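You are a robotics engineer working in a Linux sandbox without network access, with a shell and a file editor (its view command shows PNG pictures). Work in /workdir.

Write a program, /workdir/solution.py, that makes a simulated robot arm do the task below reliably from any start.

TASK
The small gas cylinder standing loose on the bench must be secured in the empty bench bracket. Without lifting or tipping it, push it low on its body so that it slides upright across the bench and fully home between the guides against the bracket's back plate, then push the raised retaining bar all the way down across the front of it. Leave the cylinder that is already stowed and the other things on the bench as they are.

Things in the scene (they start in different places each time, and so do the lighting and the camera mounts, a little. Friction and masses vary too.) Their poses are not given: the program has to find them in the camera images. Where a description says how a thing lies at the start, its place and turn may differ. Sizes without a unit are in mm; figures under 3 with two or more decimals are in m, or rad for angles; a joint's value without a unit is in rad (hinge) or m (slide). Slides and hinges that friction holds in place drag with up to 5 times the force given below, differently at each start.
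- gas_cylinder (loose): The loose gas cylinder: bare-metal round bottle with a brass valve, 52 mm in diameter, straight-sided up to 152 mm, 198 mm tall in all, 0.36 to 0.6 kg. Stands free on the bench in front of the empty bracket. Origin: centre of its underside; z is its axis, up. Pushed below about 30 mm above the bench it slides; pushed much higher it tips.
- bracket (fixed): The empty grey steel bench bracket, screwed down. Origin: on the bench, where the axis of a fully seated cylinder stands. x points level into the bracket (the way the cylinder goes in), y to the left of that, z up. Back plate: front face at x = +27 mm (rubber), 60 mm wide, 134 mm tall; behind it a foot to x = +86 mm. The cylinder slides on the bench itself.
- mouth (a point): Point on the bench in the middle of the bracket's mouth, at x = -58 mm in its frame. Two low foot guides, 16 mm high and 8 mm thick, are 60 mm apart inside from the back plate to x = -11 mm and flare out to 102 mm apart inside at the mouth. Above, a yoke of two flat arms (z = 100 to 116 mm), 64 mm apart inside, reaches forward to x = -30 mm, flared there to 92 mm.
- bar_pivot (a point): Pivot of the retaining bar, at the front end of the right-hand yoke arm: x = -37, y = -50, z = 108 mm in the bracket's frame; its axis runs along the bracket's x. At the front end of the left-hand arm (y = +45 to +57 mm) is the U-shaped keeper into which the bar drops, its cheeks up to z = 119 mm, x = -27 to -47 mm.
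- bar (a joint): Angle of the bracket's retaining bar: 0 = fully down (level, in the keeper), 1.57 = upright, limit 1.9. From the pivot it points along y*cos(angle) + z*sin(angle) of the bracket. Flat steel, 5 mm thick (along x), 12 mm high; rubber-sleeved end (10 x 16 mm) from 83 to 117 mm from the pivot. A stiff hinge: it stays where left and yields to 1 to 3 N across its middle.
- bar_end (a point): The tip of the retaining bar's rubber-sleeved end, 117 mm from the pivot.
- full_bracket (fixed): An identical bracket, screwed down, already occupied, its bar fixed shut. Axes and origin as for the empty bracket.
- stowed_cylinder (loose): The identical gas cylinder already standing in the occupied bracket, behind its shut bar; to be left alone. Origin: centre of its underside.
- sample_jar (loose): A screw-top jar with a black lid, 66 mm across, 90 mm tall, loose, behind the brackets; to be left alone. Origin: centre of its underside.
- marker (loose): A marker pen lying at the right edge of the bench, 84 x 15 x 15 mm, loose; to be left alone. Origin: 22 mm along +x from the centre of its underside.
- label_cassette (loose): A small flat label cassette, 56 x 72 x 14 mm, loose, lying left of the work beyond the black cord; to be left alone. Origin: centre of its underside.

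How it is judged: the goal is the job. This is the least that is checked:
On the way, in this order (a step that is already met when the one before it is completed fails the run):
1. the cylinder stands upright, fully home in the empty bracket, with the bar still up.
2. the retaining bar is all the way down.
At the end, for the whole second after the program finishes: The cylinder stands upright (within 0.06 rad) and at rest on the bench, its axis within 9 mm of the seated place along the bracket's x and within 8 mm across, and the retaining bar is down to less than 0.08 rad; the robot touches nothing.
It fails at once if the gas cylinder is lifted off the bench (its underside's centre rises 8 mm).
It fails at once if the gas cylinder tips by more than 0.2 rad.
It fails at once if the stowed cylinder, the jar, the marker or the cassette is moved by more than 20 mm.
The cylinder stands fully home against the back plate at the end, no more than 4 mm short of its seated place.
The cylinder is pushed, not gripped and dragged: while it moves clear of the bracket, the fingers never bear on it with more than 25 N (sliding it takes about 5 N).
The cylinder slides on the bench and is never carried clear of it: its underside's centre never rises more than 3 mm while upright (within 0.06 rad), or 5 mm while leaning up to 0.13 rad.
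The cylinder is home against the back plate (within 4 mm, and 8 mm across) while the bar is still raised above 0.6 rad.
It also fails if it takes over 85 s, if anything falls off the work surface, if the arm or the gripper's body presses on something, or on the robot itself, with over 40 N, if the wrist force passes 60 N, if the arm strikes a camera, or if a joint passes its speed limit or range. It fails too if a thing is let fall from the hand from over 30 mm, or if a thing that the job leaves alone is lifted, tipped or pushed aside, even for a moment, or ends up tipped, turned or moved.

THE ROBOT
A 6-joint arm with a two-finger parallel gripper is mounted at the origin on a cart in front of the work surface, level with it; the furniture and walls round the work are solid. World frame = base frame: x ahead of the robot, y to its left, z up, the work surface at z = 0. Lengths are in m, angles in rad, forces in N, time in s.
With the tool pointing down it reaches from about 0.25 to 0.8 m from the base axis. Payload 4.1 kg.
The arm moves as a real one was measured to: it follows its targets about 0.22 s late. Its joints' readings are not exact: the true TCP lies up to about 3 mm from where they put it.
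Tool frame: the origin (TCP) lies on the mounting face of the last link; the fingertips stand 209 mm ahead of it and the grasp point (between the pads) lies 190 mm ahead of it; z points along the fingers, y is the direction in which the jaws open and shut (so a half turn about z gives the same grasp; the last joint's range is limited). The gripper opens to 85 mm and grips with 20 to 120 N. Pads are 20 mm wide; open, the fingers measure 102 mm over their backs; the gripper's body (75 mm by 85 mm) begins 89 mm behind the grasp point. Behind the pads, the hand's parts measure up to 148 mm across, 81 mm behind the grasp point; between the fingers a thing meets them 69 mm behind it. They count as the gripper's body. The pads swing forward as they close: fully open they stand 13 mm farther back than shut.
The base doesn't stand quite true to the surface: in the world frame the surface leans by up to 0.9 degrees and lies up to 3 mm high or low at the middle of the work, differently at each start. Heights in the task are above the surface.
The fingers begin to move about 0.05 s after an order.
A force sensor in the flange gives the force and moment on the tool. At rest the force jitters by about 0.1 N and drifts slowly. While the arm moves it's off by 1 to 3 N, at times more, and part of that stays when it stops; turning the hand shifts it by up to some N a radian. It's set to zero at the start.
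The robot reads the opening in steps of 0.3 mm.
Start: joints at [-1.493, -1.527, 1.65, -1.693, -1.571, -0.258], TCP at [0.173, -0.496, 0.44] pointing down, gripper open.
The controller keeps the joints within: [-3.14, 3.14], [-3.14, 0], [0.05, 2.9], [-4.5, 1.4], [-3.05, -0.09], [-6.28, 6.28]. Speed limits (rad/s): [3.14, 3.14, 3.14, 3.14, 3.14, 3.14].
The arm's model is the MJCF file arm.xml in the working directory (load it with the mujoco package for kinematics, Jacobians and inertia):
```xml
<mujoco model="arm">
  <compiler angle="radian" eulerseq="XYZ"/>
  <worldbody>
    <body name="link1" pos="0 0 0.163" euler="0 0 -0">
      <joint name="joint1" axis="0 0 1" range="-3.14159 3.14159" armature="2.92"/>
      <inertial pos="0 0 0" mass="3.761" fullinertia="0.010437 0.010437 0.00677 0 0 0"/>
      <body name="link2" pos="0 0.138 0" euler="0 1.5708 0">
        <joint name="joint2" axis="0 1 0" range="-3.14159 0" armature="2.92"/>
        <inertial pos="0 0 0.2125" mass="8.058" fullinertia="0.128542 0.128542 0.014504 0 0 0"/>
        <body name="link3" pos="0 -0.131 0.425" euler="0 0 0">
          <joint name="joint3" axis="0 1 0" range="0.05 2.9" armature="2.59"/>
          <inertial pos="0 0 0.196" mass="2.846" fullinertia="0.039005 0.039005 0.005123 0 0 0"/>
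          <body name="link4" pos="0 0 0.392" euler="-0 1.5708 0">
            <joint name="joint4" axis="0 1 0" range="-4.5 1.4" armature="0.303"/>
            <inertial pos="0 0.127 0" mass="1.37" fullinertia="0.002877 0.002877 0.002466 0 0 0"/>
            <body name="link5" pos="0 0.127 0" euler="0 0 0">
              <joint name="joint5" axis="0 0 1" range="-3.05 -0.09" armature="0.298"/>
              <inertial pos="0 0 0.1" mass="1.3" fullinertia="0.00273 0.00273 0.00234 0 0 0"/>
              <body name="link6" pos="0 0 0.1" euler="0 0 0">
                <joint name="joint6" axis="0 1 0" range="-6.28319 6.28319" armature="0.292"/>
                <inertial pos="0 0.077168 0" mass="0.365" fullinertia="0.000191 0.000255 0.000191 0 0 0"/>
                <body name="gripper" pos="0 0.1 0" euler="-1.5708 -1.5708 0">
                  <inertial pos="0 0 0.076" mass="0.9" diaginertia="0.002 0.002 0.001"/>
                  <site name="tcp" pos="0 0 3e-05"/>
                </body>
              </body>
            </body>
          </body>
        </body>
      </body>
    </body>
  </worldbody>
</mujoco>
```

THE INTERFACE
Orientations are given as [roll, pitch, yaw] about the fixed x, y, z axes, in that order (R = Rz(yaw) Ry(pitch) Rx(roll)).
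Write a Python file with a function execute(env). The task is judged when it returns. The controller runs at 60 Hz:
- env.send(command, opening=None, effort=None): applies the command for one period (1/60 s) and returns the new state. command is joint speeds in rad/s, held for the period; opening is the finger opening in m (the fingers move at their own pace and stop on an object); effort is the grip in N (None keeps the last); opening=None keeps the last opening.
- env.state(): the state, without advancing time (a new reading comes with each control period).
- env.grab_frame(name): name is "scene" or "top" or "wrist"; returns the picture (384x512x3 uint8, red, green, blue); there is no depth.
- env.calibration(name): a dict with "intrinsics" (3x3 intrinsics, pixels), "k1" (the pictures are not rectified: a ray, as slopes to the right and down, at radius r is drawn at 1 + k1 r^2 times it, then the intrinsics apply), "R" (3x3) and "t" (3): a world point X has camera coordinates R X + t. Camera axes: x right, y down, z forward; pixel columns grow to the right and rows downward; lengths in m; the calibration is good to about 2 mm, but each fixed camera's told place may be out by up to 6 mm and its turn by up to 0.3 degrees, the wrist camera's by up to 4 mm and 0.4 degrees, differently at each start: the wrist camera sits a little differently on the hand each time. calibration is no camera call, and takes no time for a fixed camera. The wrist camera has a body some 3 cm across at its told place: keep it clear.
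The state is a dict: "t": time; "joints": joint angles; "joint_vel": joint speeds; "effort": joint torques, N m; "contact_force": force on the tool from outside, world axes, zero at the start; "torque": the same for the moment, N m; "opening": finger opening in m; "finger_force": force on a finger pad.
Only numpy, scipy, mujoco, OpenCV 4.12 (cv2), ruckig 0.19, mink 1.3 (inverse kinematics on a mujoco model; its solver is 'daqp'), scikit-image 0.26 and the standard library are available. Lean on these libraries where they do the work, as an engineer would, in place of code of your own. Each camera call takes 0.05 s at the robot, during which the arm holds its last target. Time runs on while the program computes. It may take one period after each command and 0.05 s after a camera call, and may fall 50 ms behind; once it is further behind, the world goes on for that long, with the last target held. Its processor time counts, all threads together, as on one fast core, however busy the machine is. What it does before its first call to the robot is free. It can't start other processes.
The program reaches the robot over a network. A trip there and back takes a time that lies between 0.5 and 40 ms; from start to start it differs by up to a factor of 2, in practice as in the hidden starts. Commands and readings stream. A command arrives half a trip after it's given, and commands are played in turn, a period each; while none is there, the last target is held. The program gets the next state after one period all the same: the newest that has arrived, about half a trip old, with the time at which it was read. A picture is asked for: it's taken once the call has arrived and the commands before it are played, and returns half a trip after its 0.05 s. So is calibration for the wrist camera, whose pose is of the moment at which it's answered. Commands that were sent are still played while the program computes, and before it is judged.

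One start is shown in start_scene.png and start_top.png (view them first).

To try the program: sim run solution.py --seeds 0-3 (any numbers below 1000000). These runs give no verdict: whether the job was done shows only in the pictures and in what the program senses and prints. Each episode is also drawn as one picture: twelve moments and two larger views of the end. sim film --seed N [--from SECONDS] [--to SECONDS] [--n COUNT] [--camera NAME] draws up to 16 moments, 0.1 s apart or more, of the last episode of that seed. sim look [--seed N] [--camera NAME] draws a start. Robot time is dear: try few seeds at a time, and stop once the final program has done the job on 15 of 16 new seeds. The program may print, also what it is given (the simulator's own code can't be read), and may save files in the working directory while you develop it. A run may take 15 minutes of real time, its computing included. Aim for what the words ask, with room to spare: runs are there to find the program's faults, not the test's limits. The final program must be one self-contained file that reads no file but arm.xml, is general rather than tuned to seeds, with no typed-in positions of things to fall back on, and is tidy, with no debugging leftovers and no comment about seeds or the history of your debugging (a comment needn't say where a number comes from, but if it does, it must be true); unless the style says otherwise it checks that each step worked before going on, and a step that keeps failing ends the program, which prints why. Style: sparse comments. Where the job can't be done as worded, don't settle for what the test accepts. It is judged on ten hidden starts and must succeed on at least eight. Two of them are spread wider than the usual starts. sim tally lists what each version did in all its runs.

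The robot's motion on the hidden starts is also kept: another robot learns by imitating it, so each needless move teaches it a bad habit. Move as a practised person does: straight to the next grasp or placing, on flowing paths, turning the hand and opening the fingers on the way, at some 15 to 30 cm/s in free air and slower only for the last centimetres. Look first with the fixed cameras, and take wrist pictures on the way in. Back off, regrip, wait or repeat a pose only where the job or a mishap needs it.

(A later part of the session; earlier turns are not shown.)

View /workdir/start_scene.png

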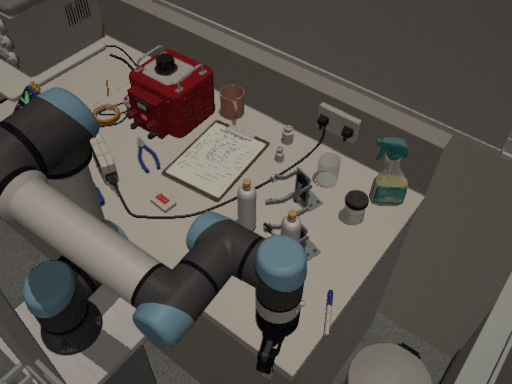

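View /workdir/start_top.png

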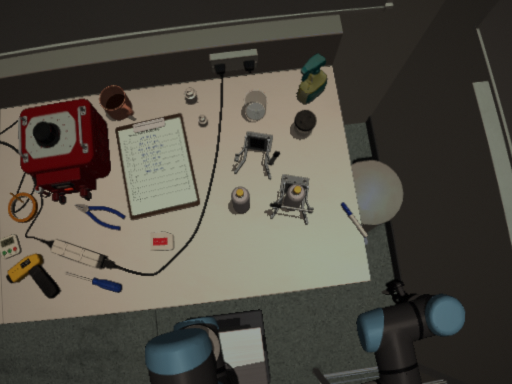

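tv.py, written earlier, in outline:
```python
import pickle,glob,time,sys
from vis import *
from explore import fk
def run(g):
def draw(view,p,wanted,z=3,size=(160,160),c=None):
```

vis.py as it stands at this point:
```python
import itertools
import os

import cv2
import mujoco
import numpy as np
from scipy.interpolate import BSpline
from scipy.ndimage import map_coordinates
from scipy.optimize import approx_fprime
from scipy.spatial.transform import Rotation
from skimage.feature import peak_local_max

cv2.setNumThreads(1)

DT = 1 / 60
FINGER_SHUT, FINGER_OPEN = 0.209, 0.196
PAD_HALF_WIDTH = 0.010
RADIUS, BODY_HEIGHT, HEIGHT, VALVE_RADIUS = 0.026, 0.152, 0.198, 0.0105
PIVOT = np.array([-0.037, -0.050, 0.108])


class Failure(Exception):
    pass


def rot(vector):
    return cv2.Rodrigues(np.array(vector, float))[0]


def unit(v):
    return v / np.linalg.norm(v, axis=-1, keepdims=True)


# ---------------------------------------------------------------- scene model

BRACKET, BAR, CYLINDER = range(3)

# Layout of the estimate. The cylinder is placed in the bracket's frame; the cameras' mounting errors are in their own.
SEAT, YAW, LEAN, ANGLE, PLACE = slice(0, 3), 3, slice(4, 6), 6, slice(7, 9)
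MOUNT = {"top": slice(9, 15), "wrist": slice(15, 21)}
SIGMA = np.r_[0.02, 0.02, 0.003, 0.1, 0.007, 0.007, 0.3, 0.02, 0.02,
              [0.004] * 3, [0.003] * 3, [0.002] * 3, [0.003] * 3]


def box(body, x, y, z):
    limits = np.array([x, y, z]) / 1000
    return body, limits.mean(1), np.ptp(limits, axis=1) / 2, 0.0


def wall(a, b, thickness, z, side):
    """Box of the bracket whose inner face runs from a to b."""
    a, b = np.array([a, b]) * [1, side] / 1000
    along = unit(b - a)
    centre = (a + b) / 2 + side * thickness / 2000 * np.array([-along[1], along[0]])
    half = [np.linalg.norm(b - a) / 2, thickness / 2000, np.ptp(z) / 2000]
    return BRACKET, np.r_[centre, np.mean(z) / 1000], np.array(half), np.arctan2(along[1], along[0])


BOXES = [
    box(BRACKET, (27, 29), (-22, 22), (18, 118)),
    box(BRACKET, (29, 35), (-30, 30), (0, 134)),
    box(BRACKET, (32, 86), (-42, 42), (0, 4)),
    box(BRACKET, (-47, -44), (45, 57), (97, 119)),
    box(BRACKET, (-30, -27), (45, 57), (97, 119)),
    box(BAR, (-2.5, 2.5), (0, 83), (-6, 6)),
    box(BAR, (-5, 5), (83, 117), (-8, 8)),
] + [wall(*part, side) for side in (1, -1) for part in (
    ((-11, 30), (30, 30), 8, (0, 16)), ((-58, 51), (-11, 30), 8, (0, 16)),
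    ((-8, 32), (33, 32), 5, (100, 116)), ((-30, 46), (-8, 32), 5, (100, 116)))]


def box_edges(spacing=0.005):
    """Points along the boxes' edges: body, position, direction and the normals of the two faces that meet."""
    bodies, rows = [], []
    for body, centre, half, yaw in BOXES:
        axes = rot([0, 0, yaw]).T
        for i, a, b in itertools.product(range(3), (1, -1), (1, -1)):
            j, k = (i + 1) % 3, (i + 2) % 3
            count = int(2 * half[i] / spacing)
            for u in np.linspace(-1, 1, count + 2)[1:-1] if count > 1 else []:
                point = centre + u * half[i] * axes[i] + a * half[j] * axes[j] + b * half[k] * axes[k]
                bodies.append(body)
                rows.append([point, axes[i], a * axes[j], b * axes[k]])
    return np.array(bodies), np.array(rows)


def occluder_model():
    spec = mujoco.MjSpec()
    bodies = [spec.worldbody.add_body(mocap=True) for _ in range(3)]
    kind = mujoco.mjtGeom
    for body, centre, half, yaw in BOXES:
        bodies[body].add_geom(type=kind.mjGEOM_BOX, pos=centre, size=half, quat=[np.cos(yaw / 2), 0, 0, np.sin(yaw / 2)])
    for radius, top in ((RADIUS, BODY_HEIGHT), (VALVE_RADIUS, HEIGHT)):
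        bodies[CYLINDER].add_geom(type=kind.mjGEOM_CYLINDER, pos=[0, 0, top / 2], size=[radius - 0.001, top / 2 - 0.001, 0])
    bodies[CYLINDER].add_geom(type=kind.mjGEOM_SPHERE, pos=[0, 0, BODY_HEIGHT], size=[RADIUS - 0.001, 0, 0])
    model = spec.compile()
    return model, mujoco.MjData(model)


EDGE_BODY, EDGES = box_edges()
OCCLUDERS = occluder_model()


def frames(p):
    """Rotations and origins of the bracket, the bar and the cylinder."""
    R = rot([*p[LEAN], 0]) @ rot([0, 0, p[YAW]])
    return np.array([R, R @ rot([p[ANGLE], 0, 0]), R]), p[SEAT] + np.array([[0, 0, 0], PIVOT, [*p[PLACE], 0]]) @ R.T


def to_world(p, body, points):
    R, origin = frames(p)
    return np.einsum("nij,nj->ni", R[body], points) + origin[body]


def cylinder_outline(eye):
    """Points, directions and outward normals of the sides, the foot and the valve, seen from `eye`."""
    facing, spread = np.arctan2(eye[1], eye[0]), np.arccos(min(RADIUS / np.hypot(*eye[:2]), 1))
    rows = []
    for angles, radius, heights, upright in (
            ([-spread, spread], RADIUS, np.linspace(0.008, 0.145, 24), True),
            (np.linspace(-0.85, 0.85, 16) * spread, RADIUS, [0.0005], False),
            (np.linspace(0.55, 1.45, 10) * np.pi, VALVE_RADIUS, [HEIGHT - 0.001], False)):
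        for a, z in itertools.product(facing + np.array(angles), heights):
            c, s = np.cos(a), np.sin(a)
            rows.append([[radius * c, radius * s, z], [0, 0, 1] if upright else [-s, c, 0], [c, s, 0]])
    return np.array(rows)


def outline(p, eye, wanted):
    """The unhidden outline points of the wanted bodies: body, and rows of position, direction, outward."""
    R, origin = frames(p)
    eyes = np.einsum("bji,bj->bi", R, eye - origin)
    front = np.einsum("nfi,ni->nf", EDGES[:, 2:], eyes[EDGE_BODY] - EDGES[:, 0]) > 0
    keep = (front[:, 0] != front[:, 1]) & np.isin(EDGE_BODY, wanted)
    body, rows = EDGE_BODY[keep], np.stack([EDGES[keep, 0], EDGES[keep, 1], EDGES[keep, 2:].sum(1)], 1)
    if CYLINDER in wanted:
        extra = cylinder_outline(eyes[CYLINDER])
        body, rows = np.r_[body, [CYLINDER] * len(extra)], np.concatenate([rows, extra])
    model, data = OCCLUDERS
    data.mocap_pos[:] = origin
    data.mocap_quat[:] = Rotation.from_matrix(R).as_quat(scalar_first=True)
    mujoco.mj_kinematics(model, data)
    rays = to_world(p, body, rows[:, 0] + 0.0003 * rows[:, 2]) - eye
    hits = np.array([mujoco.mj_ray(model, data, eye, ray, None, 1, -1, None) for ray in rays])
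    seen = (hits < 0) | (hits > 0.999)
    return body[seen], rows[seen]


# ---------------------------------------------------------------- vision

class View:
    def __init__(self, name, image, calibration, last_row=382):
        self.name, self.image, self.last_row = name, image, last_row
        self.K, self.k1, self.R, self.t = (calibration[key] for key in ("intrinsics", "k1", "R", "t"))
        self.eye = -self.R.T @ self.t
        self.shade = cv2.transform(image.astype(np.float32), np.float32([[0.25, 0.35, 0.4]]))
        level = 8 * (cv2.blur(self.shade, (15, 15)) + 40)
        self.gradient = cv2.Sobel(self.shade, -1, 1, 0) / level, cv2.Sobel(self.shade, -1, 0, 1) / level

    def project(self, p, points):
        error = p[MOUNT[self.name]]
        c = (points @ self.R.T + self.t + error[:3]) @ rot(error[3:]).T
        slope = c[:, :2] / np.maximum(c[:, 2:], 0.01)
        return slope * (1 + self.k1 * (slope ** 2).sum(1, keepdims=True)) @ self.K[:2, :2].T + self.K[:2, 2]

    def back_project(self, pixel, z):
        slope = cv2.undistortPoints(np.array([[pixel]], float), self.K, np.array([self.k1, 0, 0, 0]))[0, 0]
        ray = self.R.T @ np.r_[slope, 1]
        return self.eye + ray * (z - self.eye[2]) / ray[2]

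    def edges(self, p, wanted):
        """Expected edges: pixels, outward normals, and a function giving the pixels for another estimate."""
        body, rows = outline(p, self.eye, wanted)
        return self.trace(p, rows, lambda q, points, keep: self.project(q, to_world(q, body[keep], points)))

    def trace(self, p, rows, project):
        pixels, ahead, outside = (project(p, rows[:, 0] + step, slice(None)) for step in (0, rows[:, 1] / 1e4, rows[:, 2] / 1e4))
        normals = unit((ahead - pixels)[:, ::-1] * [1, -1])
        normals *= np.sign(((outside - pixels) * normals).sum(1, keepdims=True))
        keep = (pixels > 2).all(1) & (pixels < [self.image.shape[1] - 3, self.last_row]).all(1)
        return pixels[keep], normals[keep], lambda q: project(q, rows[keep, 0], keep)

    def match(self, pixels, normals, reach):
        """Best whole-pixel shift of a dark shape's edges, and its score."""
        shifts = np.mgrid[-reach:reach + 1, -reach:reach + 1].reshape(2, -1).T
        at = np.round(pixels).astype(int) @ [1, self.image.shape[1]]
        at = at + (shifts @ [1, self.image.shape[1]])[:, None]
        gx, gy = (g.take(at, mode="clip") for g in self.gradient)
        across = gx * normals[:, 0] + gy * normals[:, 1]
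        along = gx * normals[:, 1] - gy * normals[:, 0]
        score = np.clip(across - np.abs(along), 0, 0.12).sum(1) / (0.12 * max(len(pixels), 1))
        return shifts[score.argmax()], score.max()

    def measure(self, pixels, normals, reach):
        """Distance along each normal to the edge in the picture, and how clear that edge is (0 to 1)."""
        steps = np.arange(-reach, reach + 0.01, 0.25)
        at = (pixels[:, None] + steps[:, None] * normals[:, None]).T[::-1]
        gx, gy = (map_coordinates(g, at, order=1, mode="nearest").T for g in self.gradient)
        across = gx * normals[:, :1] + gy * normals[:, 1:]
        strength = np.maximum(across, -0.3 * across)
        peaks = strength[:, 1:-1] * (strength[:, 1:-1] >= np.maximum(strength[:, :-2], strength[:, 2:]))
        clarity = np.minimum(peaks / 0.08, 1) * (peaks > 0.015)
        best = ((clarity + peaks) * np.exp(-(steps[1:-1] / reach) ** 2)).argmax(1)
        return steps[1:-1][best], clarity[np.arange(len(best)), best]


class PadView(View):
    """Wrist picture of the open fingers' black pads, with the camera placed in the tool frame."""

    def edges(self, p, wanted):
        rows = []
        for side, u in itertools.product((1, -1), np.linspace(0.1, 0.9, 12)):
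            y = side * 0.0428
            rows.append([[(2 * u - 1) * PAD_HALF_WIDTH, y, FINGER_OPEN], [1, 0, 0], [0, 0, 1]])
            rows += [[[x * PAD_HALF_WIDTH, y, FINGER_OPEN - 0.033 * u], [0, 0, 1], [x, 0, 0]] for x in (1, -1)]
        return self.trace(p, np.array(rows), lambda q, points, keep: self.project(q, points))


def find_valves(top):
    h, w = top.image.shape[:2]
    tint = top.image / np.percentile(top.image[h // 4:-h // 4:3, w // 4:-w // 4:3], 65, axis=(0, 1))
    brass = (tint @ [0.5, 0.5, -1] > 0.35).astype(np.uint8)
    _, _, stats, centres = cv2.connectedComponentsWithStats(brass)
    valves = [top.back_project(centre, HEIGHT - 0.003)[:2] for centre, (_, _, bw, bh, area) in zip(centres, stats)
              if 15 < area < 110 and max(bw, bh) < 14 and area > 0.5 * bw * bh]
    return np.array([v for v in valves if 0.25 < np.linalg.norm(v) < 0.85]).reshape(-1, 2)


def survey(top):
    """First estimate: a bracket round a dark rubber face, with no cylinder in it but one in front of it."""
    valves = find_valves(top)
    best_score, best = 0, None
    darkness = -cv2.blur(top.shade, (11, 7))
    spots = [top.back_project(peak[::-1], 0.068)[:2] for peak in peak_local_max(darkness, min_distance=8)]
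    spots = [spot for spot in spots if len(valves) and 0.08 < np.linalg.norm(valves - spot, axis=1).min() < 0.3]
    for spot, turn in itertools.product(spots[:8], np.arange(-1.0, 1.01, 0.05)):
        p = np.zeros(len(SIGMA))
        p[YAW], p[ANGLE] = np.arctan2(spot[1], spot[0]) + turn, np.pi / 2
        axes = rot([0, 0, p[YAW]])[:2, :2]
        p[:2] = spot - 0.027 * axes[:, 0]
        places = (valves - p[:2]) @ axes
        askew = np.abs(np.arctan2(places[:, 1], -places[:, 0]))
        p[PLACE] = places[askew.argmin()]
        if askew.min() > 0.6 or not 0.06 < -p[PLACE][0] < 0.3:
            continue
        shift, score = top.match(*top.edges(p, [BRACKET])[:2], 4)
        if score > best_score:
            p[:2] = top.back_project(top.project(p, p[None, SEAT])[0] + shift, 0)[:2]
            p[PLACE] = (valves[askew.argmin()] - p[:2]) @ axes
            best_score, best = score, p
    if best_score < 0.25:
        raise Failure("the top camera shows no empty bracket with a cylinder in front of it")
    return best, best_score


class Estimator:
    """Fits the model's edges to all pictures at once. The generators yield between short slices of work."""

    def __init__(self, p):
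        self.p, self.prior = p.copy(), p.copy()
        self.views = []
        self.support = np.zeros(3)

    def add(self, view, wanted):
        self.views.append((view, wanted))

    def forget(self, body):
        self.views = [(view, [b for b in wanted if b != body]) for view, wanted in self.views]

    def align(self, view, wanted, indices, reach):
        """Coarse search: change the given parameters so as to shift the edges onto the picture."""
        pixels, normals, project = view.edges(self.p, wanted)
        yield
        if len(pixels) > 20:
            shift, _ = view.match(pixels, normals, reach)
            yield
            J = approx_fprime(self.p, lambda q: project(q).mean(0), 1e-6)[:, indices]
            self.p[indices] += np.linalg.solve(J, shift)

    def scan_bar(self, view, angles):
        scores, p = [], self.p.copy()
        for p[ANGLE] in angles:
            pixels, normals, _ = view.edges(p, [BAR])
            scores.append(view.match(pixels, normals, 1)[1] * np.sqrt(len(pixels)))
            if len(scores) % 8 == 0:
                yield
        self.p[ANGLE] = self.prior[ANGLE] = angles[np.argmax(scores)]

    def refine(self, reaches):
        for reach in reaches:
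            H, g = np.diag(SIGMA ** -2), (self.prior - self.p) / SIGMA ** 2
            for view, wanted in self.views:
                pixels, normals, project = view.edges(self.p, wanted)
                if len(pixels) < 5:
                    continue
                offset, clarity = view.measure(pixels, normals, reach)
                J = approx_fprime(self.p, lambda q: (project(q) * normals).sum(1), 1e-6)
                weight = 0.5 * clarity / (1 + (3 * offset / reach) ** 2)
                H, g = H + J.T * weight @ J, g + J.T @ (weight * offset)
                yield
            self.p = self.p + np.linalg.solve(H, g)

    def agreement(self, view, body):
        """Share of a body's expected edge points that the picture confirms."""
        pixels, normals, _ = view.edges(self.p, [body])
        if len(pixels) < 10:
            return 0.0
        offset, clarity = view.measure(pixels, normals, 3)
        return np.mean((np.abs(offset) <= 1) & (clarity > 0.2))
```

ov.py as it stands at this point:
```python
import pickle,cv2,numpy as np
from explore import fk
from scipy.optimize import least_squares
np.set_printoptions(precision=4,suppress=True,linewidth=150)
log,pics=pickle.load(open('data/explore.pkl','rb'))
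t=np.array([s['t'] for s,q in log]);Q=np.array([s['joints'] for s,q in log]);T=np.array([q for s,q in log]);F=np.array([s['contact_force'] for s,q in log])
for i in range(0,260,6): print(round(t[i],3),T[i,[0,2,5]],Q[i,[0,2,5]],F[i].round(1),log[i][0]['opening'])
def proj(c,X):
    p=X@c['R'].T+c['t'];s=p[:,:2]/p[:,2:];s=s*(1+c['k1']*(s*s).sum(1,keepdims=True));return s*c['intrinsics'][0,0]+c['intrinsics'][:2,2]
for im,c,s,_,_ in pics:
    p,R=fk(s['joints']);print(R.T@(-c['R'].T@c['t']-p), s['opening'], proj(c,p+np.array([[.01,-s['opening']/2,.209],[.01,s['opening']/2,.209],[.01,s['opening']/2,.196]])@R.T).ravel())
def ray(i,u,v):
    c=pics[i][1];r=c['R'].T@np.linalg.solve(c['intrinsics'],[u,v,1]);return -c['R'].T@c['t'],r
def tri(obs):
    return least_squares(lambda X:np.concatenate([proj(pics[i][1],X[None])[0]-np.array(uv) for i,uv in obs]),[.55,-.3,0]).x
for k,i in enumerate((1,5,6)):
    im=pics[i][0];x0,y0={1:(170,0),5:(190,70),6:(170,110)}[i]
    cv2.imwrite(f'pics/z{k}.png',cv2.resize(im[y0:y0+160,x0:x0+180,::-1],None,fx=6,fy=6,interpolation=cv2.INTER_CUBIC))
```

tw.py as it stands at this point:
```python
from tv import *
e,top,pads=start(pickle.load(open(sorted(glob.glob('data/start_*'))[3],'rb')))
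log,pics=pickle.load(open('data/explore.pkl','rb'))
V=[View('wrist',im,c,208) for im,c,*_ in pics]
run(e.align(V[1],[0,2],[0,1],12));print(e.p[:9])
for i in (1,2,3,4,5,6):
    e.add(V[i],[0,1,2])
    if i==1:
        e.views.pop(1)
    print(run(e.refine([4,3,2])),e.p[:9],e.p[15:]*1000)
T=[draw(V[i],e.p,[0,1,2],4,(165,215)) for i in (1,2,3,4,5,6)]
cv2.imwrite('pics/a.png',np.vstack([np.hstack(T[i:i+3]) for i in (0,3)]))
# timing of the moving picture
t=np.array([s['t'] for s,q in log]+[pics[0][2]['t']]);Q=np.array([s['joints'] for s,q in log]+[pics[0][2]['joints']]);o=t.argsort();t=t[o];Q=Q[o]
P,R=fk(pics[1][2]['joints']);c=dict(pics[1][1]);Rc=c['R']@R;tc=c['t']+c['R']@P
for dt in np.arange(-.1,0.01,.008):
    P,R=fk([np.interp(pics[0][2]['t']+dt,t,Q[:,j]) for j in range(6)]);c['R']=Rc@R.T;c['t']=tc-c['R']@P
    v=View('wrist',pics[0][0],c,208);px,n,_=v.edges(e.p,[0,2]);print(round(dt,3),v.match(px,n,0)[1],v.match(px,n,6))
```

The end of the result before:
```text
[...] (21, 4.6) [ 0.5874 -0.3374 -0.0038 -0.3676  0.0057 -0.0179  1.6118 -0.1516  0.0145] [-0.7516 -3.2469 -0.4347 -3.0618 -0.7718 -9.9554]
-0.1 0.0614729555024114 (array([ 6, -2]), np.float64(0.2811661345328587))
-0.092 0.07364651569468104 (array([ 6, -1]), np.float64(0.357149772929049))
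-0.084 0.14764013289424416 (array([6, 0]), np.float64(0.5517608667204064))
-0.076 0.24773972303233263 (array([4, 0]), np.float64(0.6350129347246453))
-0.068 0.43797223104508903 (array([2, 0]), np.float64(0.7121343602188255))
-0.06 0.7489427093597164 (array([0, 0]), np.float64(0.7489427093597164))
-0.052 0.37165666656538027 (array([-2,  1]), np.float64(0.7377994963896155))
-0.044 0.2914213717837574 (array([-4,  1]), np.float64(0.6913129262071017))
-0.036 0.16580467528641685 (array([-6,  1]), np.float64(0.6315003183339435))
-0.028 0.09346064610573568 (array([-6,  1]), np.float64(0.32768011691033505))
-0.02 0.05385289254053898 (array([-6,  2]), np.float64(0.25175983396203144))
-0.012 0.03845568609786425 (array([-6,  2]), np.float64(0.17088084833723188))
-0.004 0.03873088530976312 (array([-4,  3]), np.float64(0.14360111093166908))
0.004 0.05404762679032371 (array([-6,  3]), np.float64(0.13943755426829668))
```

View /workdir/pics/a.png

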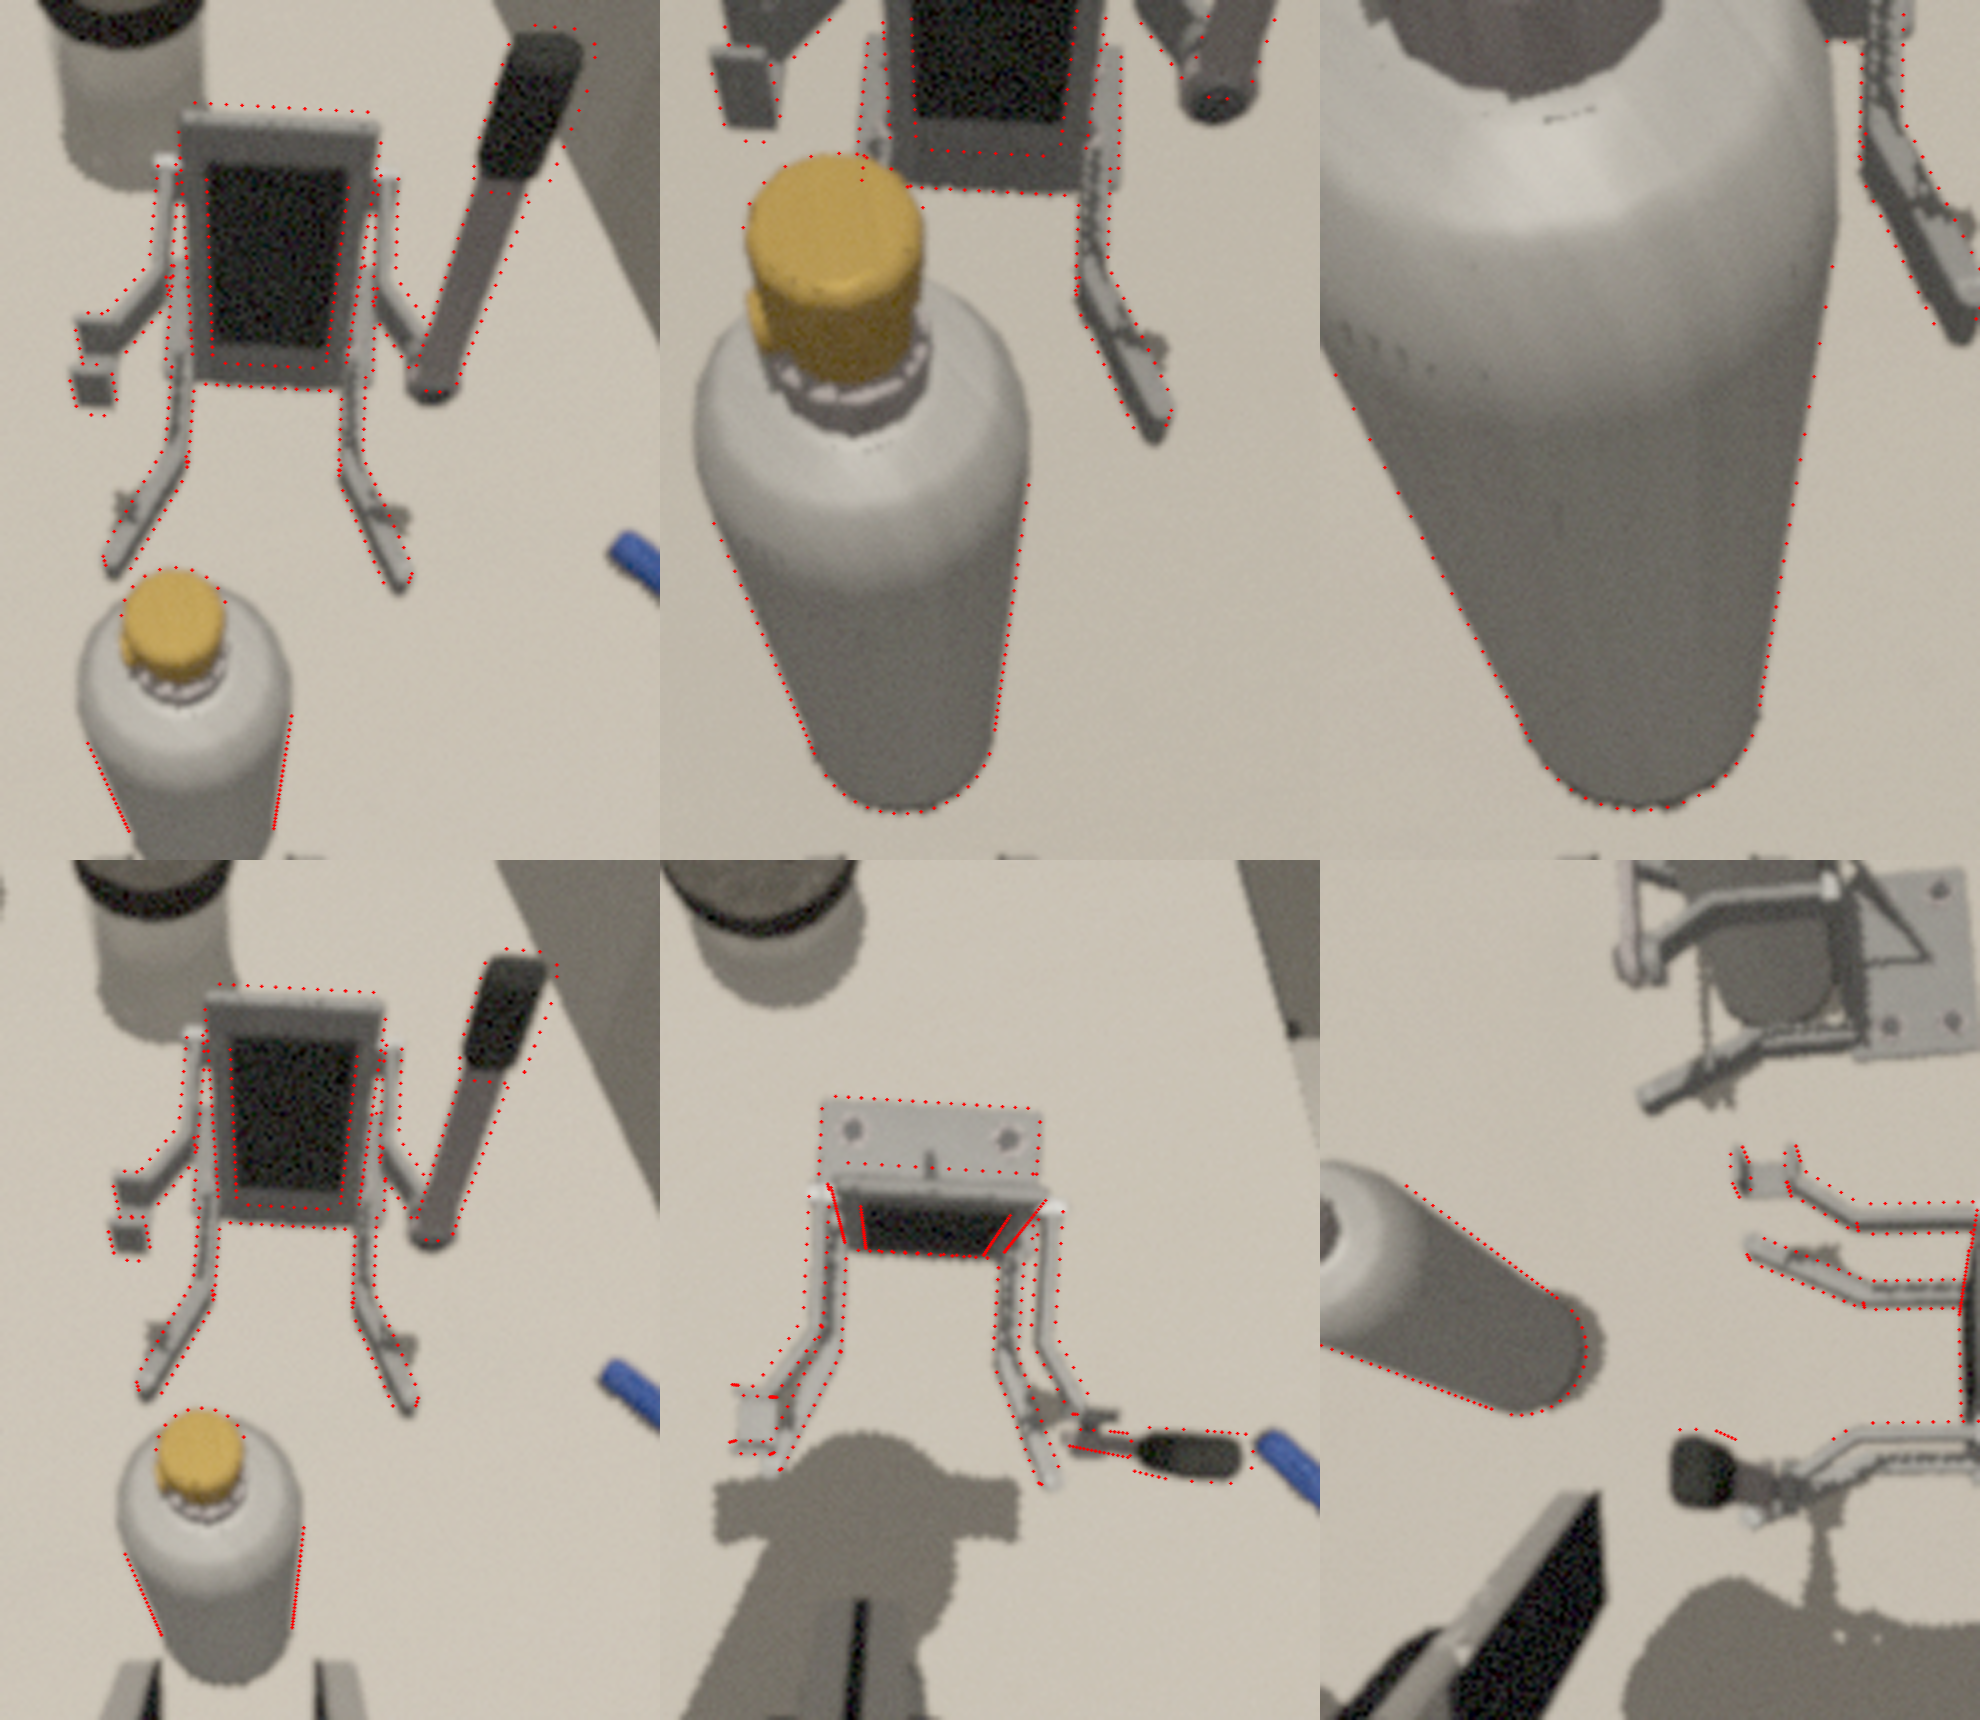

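```bash
cd /workdir; cat > padfit.py <<'E'
from tv import *
from scipy.optimize import least_squares
views=[];obs=[]
def rows(s):
    w,y0,y1,L=s;r=[]
    for side,u in itertools.product((1,-1),np.linspace(.1,.9,12)):
        r.append([[(2*u-1)*w,side*y0,L],[1,0,0],[0,0,1]])
        r+=[[[x*w,side*(y0+(y1-y0)*u),L-.033*u],[0,0,1],[x,0,0]] for x in (1,-1)]
    for side,u in itertools.product((1,-1),np.linspace(.3,.7,4)): r.append([[w,side*(y0+.007*u),L],[0,1,0],[1,0,1]])
    return np.array(r)
s0=np.array([.01,.0428,.0428,.196]);X=[]
for f in sorted(glob.glob('data/start_*')):
    e,top,pads=start(pickle.load(open(f,'rb')))
    px,n,_=pads.trace(e.p,rows(s0),lambda q,P,k:pads.project(q,P));o,c=pads.measure(px,n,4)
    obs.append((pads,px+o[:,None]*n,n,c));X.append(e.p[15:]);O=o if len(obs)==1 else np.c_[O,o]
print(np.median(O,1)[:72].reshape(24,3).T,np.median(O,1)[72:])
def res(x):
    r=[];P=rows(x[:4])[:,0]
    for i,(v,px,n,c) in enumerate(obs):
        p=np.zeros(21);p[15:]=x[4+6*i:10+6*i];r+=[((v.project(p,P)-px)*n).sum(1)*c,p[15:]/SIGMA[15:]]
    return np.concatenate(r)
r=least_squares(res,np.r_[s0,np.ravel(X)],loss='soft_l1',x_scale=1e-3);print(r.x[:4]*1000,r.x[4:].reshape(-1,6)*1000,r.fun.std())
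E
python padfit.py | tail -22
```

```text
0.65 0.11 (6, 4.4) [ 0.6161 -0.2515  0.0004 -0.3127  0.001   0.0008  1.4619 -0.1666  0.02  ] [-1.4463 -1.5704 -2.0913  0.4352 -0.5975  0.6517] [np.float64(0.79), np.float64(0.96), np.float64(1.0)] 1.0
0.54 0.08 (6, 4.3) [ 0.5415 -0.2472  0.     -0.5414 -0.0033 -0.0009  1.3184 -0.163  -0.0252] [ 1.0041 -0.0139  0.1408 -0.0204  0.6168  0.2317] [np.float64(0.73), np.float64(0.72), np.float64(1.0)] 1.0
0.64 0.1 (6, 4.4) [ 0.6054 -0.3017 -0.0002 -0.3053 -0.0018 -0.0006  1.3025 -0.1398  0.0331] [ 1.2876 -2.5983 -2.0368  0.872   0.6868  0.1442] [np.float64(0.73), np.float64(0.94), np.float64(1.0)] 0.9444444444444444
0.57 0.13 (6, 4.5) [ 0.5635 -0.2485 -0.0001 -0.5144  0.0036  0.0043  1.606  -0.1441  0.0191] [-2.4669 -0.7451  0.4963  0.3105 -1.2805 -0.0576] [np.float64(0.68), np.float64(0.85), np.float64(0.92)] 0.9861111111111112
[[-0.25  -0.25  -0.125  0.     0.125  0.     0.25   0.    -0.25  -0.25  -0.125  0.     0.125  0.    -0.25  -0.25  -0.25  -0.25  -0.125 -0.25  -0.125 -0.25   0.
   0.125]
 [ 0.625  0.5    0.5    0.625  0.5    0.5    0.375  0.375  0.25   0.5    0.5    0.5    0.375  0.25   0.25   0.25   0.25   0.25   0.25   0.     0.25   0.25   0.25
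   0.25 ]
 [ 0.375  0.25   0.25   0.25   0.5    0.25   0.25   0.375  0.5    0.5    0.5    0.5    0.375  0.5    0.5    0.5    0.5    0.25   0.25   0.25   0.25   0.25   0.25
   0.25 ]] [-2.25  -1.875 -1.875 -1.875 -2.375 -2.25  -2.25  -2.25 ]
[ 10.4907  43.3303  44.1678 196.2393] [[ 0.7603  1.234  -0.5047 -0.3298 -0.3076 -1.8254]
 [-2.8285  0.543  -0.2344 -0.0931 -1.2797 -0.5598]
 [ 0.2039  1.5974  0.9986 -0.4949  0.9846  2.2659]
 [-0.2976 -0.785  -1.948   0.554  -0.1025 -0.2831]
 [-0.2528 -2.5334  2.408   0.5218  0.0629 -0.3895]
 [ 0.7668 -0.0916 -2.8487 -0.2208  0.6817  0.8066]
 [ 0.6101 -4.0715  0.6477  0.7033  0.73    1.8974]
 [-1.2609 -0.604  -1.042   0.3665 -0.4206 -0.4877]
 [-1.5586  0.1408 -0.8398 -0.0782  0.0901  4.0708]
 [ 0.8978  1.6313  1.7877 -0.3199  1.2026  2.4247]
 [ 1.0978 -0.9921 -0.7631  0.3142  1.5534  0.8493]
 [-2.756   0.6502  2.5552  0.2117 -0.6514  0.1067]] 0.5060691223573023
```

```bash
cd /workdir; python - <<'E'
s=open('vis.py').read()
a=s.index("        rows = []\n        for side, u in");b=s.index("        return self.trace(p, np.array(rows)")
s=s[:a]+"""        rows, w = [], PAD_HALF_WIDTH
        for side, u in itertools.product((1, -1), np.linspace(0.1, 0.9, 12)):
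            rows.append([[(2 * u - 1) * w, side * 0.0433, FINGER_OPEN], [1, 0, 0], [0, 0, 1]])
            rows += [[[x * w, side * (0.0433 + 0.0009 * u), FINGER_OPEN - 0.033 * u], [0, 0, 1], [x, 0, 0]] for x in (1, -1)]
"""+s[b:]
s=s.replace("PAD_HALF_WIDTH = 0.010","PAD_HALF_WIDTH = 0.0105")
open('vis.py','w').write(s)
E
cat > dims.py <<'E'
from tv import *
import vis
from scipy.optimize import least_squares
e,top,pads=start(pickle.load(open(sorted(glob.glob('data/start_*'))[3],'rb')))
log,pics=pickle.load(open('data/explore.pkl','rb'))
V=[View('wrist',im,c,208) for im,c,*_ in pics];V[6].last_row=218
names='rw rz0 rz1 px0 px1 fw fx0 kz knee yt gt sw sx'.split()
D=np.array([22,29,118,28,32,42,30,100,-12,4.5,8,7.4,4.6])
def build(D):
    rw,rz0,rz1,px0,px1,fw,fx0,kz,knee,yt,gt,sw,sx=D
    vis.BOXES[:]=[box(0,(27,28),(-rw,rw),(rz0,rz1)),box(0,(px0,px1),(-30,30),(0,134)),box(0,(fx0,86),(-fw,fw),(0,4)),box(0,(-47,-44),(45,57),(kz,119)),box(0,(-30,-27),(45,57),(kz,119)),box(1,(-2.5,2.5),(0,83),(-6,6)),box(1,(-sx,sx),(83,117),(-sw,sw))]+[wall(*part,side) for side in (1,-1) for part in (((-11,30),(30,30),gt,(0,16)),((-58,51),(-11,30),gt,(0,16)),((knee,32),(32,32),yt,(100,116)),((-30,46),(knee,32),yt,(100,116)))]
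    vis.EDGE_BODY,vis.EDGES=box_edges();vis.OCCLUDERS=occluder_model()
build(D)
run(e.align(V[1],[0,2],[0,1],12));e.views.pop(1)
for i in (1,2,3,4,5,6): e.add(V[i],[0,1,2])
def score():
    s=0
    for v,w in e.views[1:]:
        px,n,_=v.edges(e.p,[0,1]);o,c=v.measure(px,n,2.5);s+=np.mean(c*np.exp(-o**2/1.5))
    return s
for it in range(3):
    run(e.refine([4,3,2,2]));print(e.p[:9],e.p[15:]*1000,score())
    for k in range(len(D)):
        c=D[k]+np.arange(-2,2.1,.5)*(.5 if k>8 else 1);S=[]
        for D[k] in c: build(D);S.append(score())
        D[k]=c[np.argmax(S)]
    build(D);print(dict(zip(names,D.round(1).tolist())))
T=[draw(V[i],e.p,[0,1,2],4,(165,215)) for i in (1,2,3,4,5,6)]
cv2.imwrite('pics/a.png',np.vstack([np.hstack(T[i:i+3]) for i in (0,3)]))
E
python dims.py
```

View /workdir/pics/a.png

```text
0.63 0.12 (6, 4.7) [ 0.5835 -0.3449 -0.0001 -0.368   0.0012 -0.0071  1.6081 -0.1504  0.0152] [-0.2364 -1.0903 -1.2524  0.6434 -0.2603  0.0038] [np.float64(0.76), np.float64(0.85), np.float64(0.96)] 1.0
[ 0.5875 -0.3374 -0.0014 -0.3678  0.0074 -0.0118  1.6058 -0.1511  0.0145] [-0.7029 -1.4595 -0.1274 -0.6273 -0.9123 -9.3832] 4.068756514530511
{'rw': 21.5, 'rz0': 29.0, 'rz1': 120.0, 'px0': 28.0, 'px1': 32.0, 'fw': 42.5, 'fx0': 28.0, 'kz': 98.5, 'knee': -11.0, 'yt': 4.0, 'gt': 7.0, 'sw': 6.4, 'sx': 4.1}
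[ 0.5878 -0.3376 -0.0017 -0.3662  0.0072 -0.0149  1.601  -0.1514  0.0148] [-0.7308 -1.5579  0.0987 -0.5646 -1.0834 -9.9666] 4.359915471307588
{'rw': 21.5, 'rz0': 29.0, 'rz1': 120.0, 'px0': 28.0, 'px1': 32.0, 'fw': 43.0, 'fx0': 28.0, 'kz': 98.5, 'knee': -10.5, 'yt': 4.0, 'gt': 7.0, 'sw': 6.6, 'sx': 3.8}
[ 0.588  -0.3378 -0.0019 -0.3656  0.006  -0.0169  1.6011 -0.1518  0.0149] [-0.715  -1.6831  0.7595 -0.6128 -1.4274 -9.888 ] 4.356852419284069
{'rw': 21.5, 'rz0': 29.5, 'rz1': 120.5, 'px0': 28.0, 'px1': 32.0, 'fw': 43.0, 'fx0': 28.0, 'kz': 98.5, 'knee': -9.0, 'yt': 4.0, 'gt': 7.2, 'sw': 6.4, 'sx': 4.1}
```

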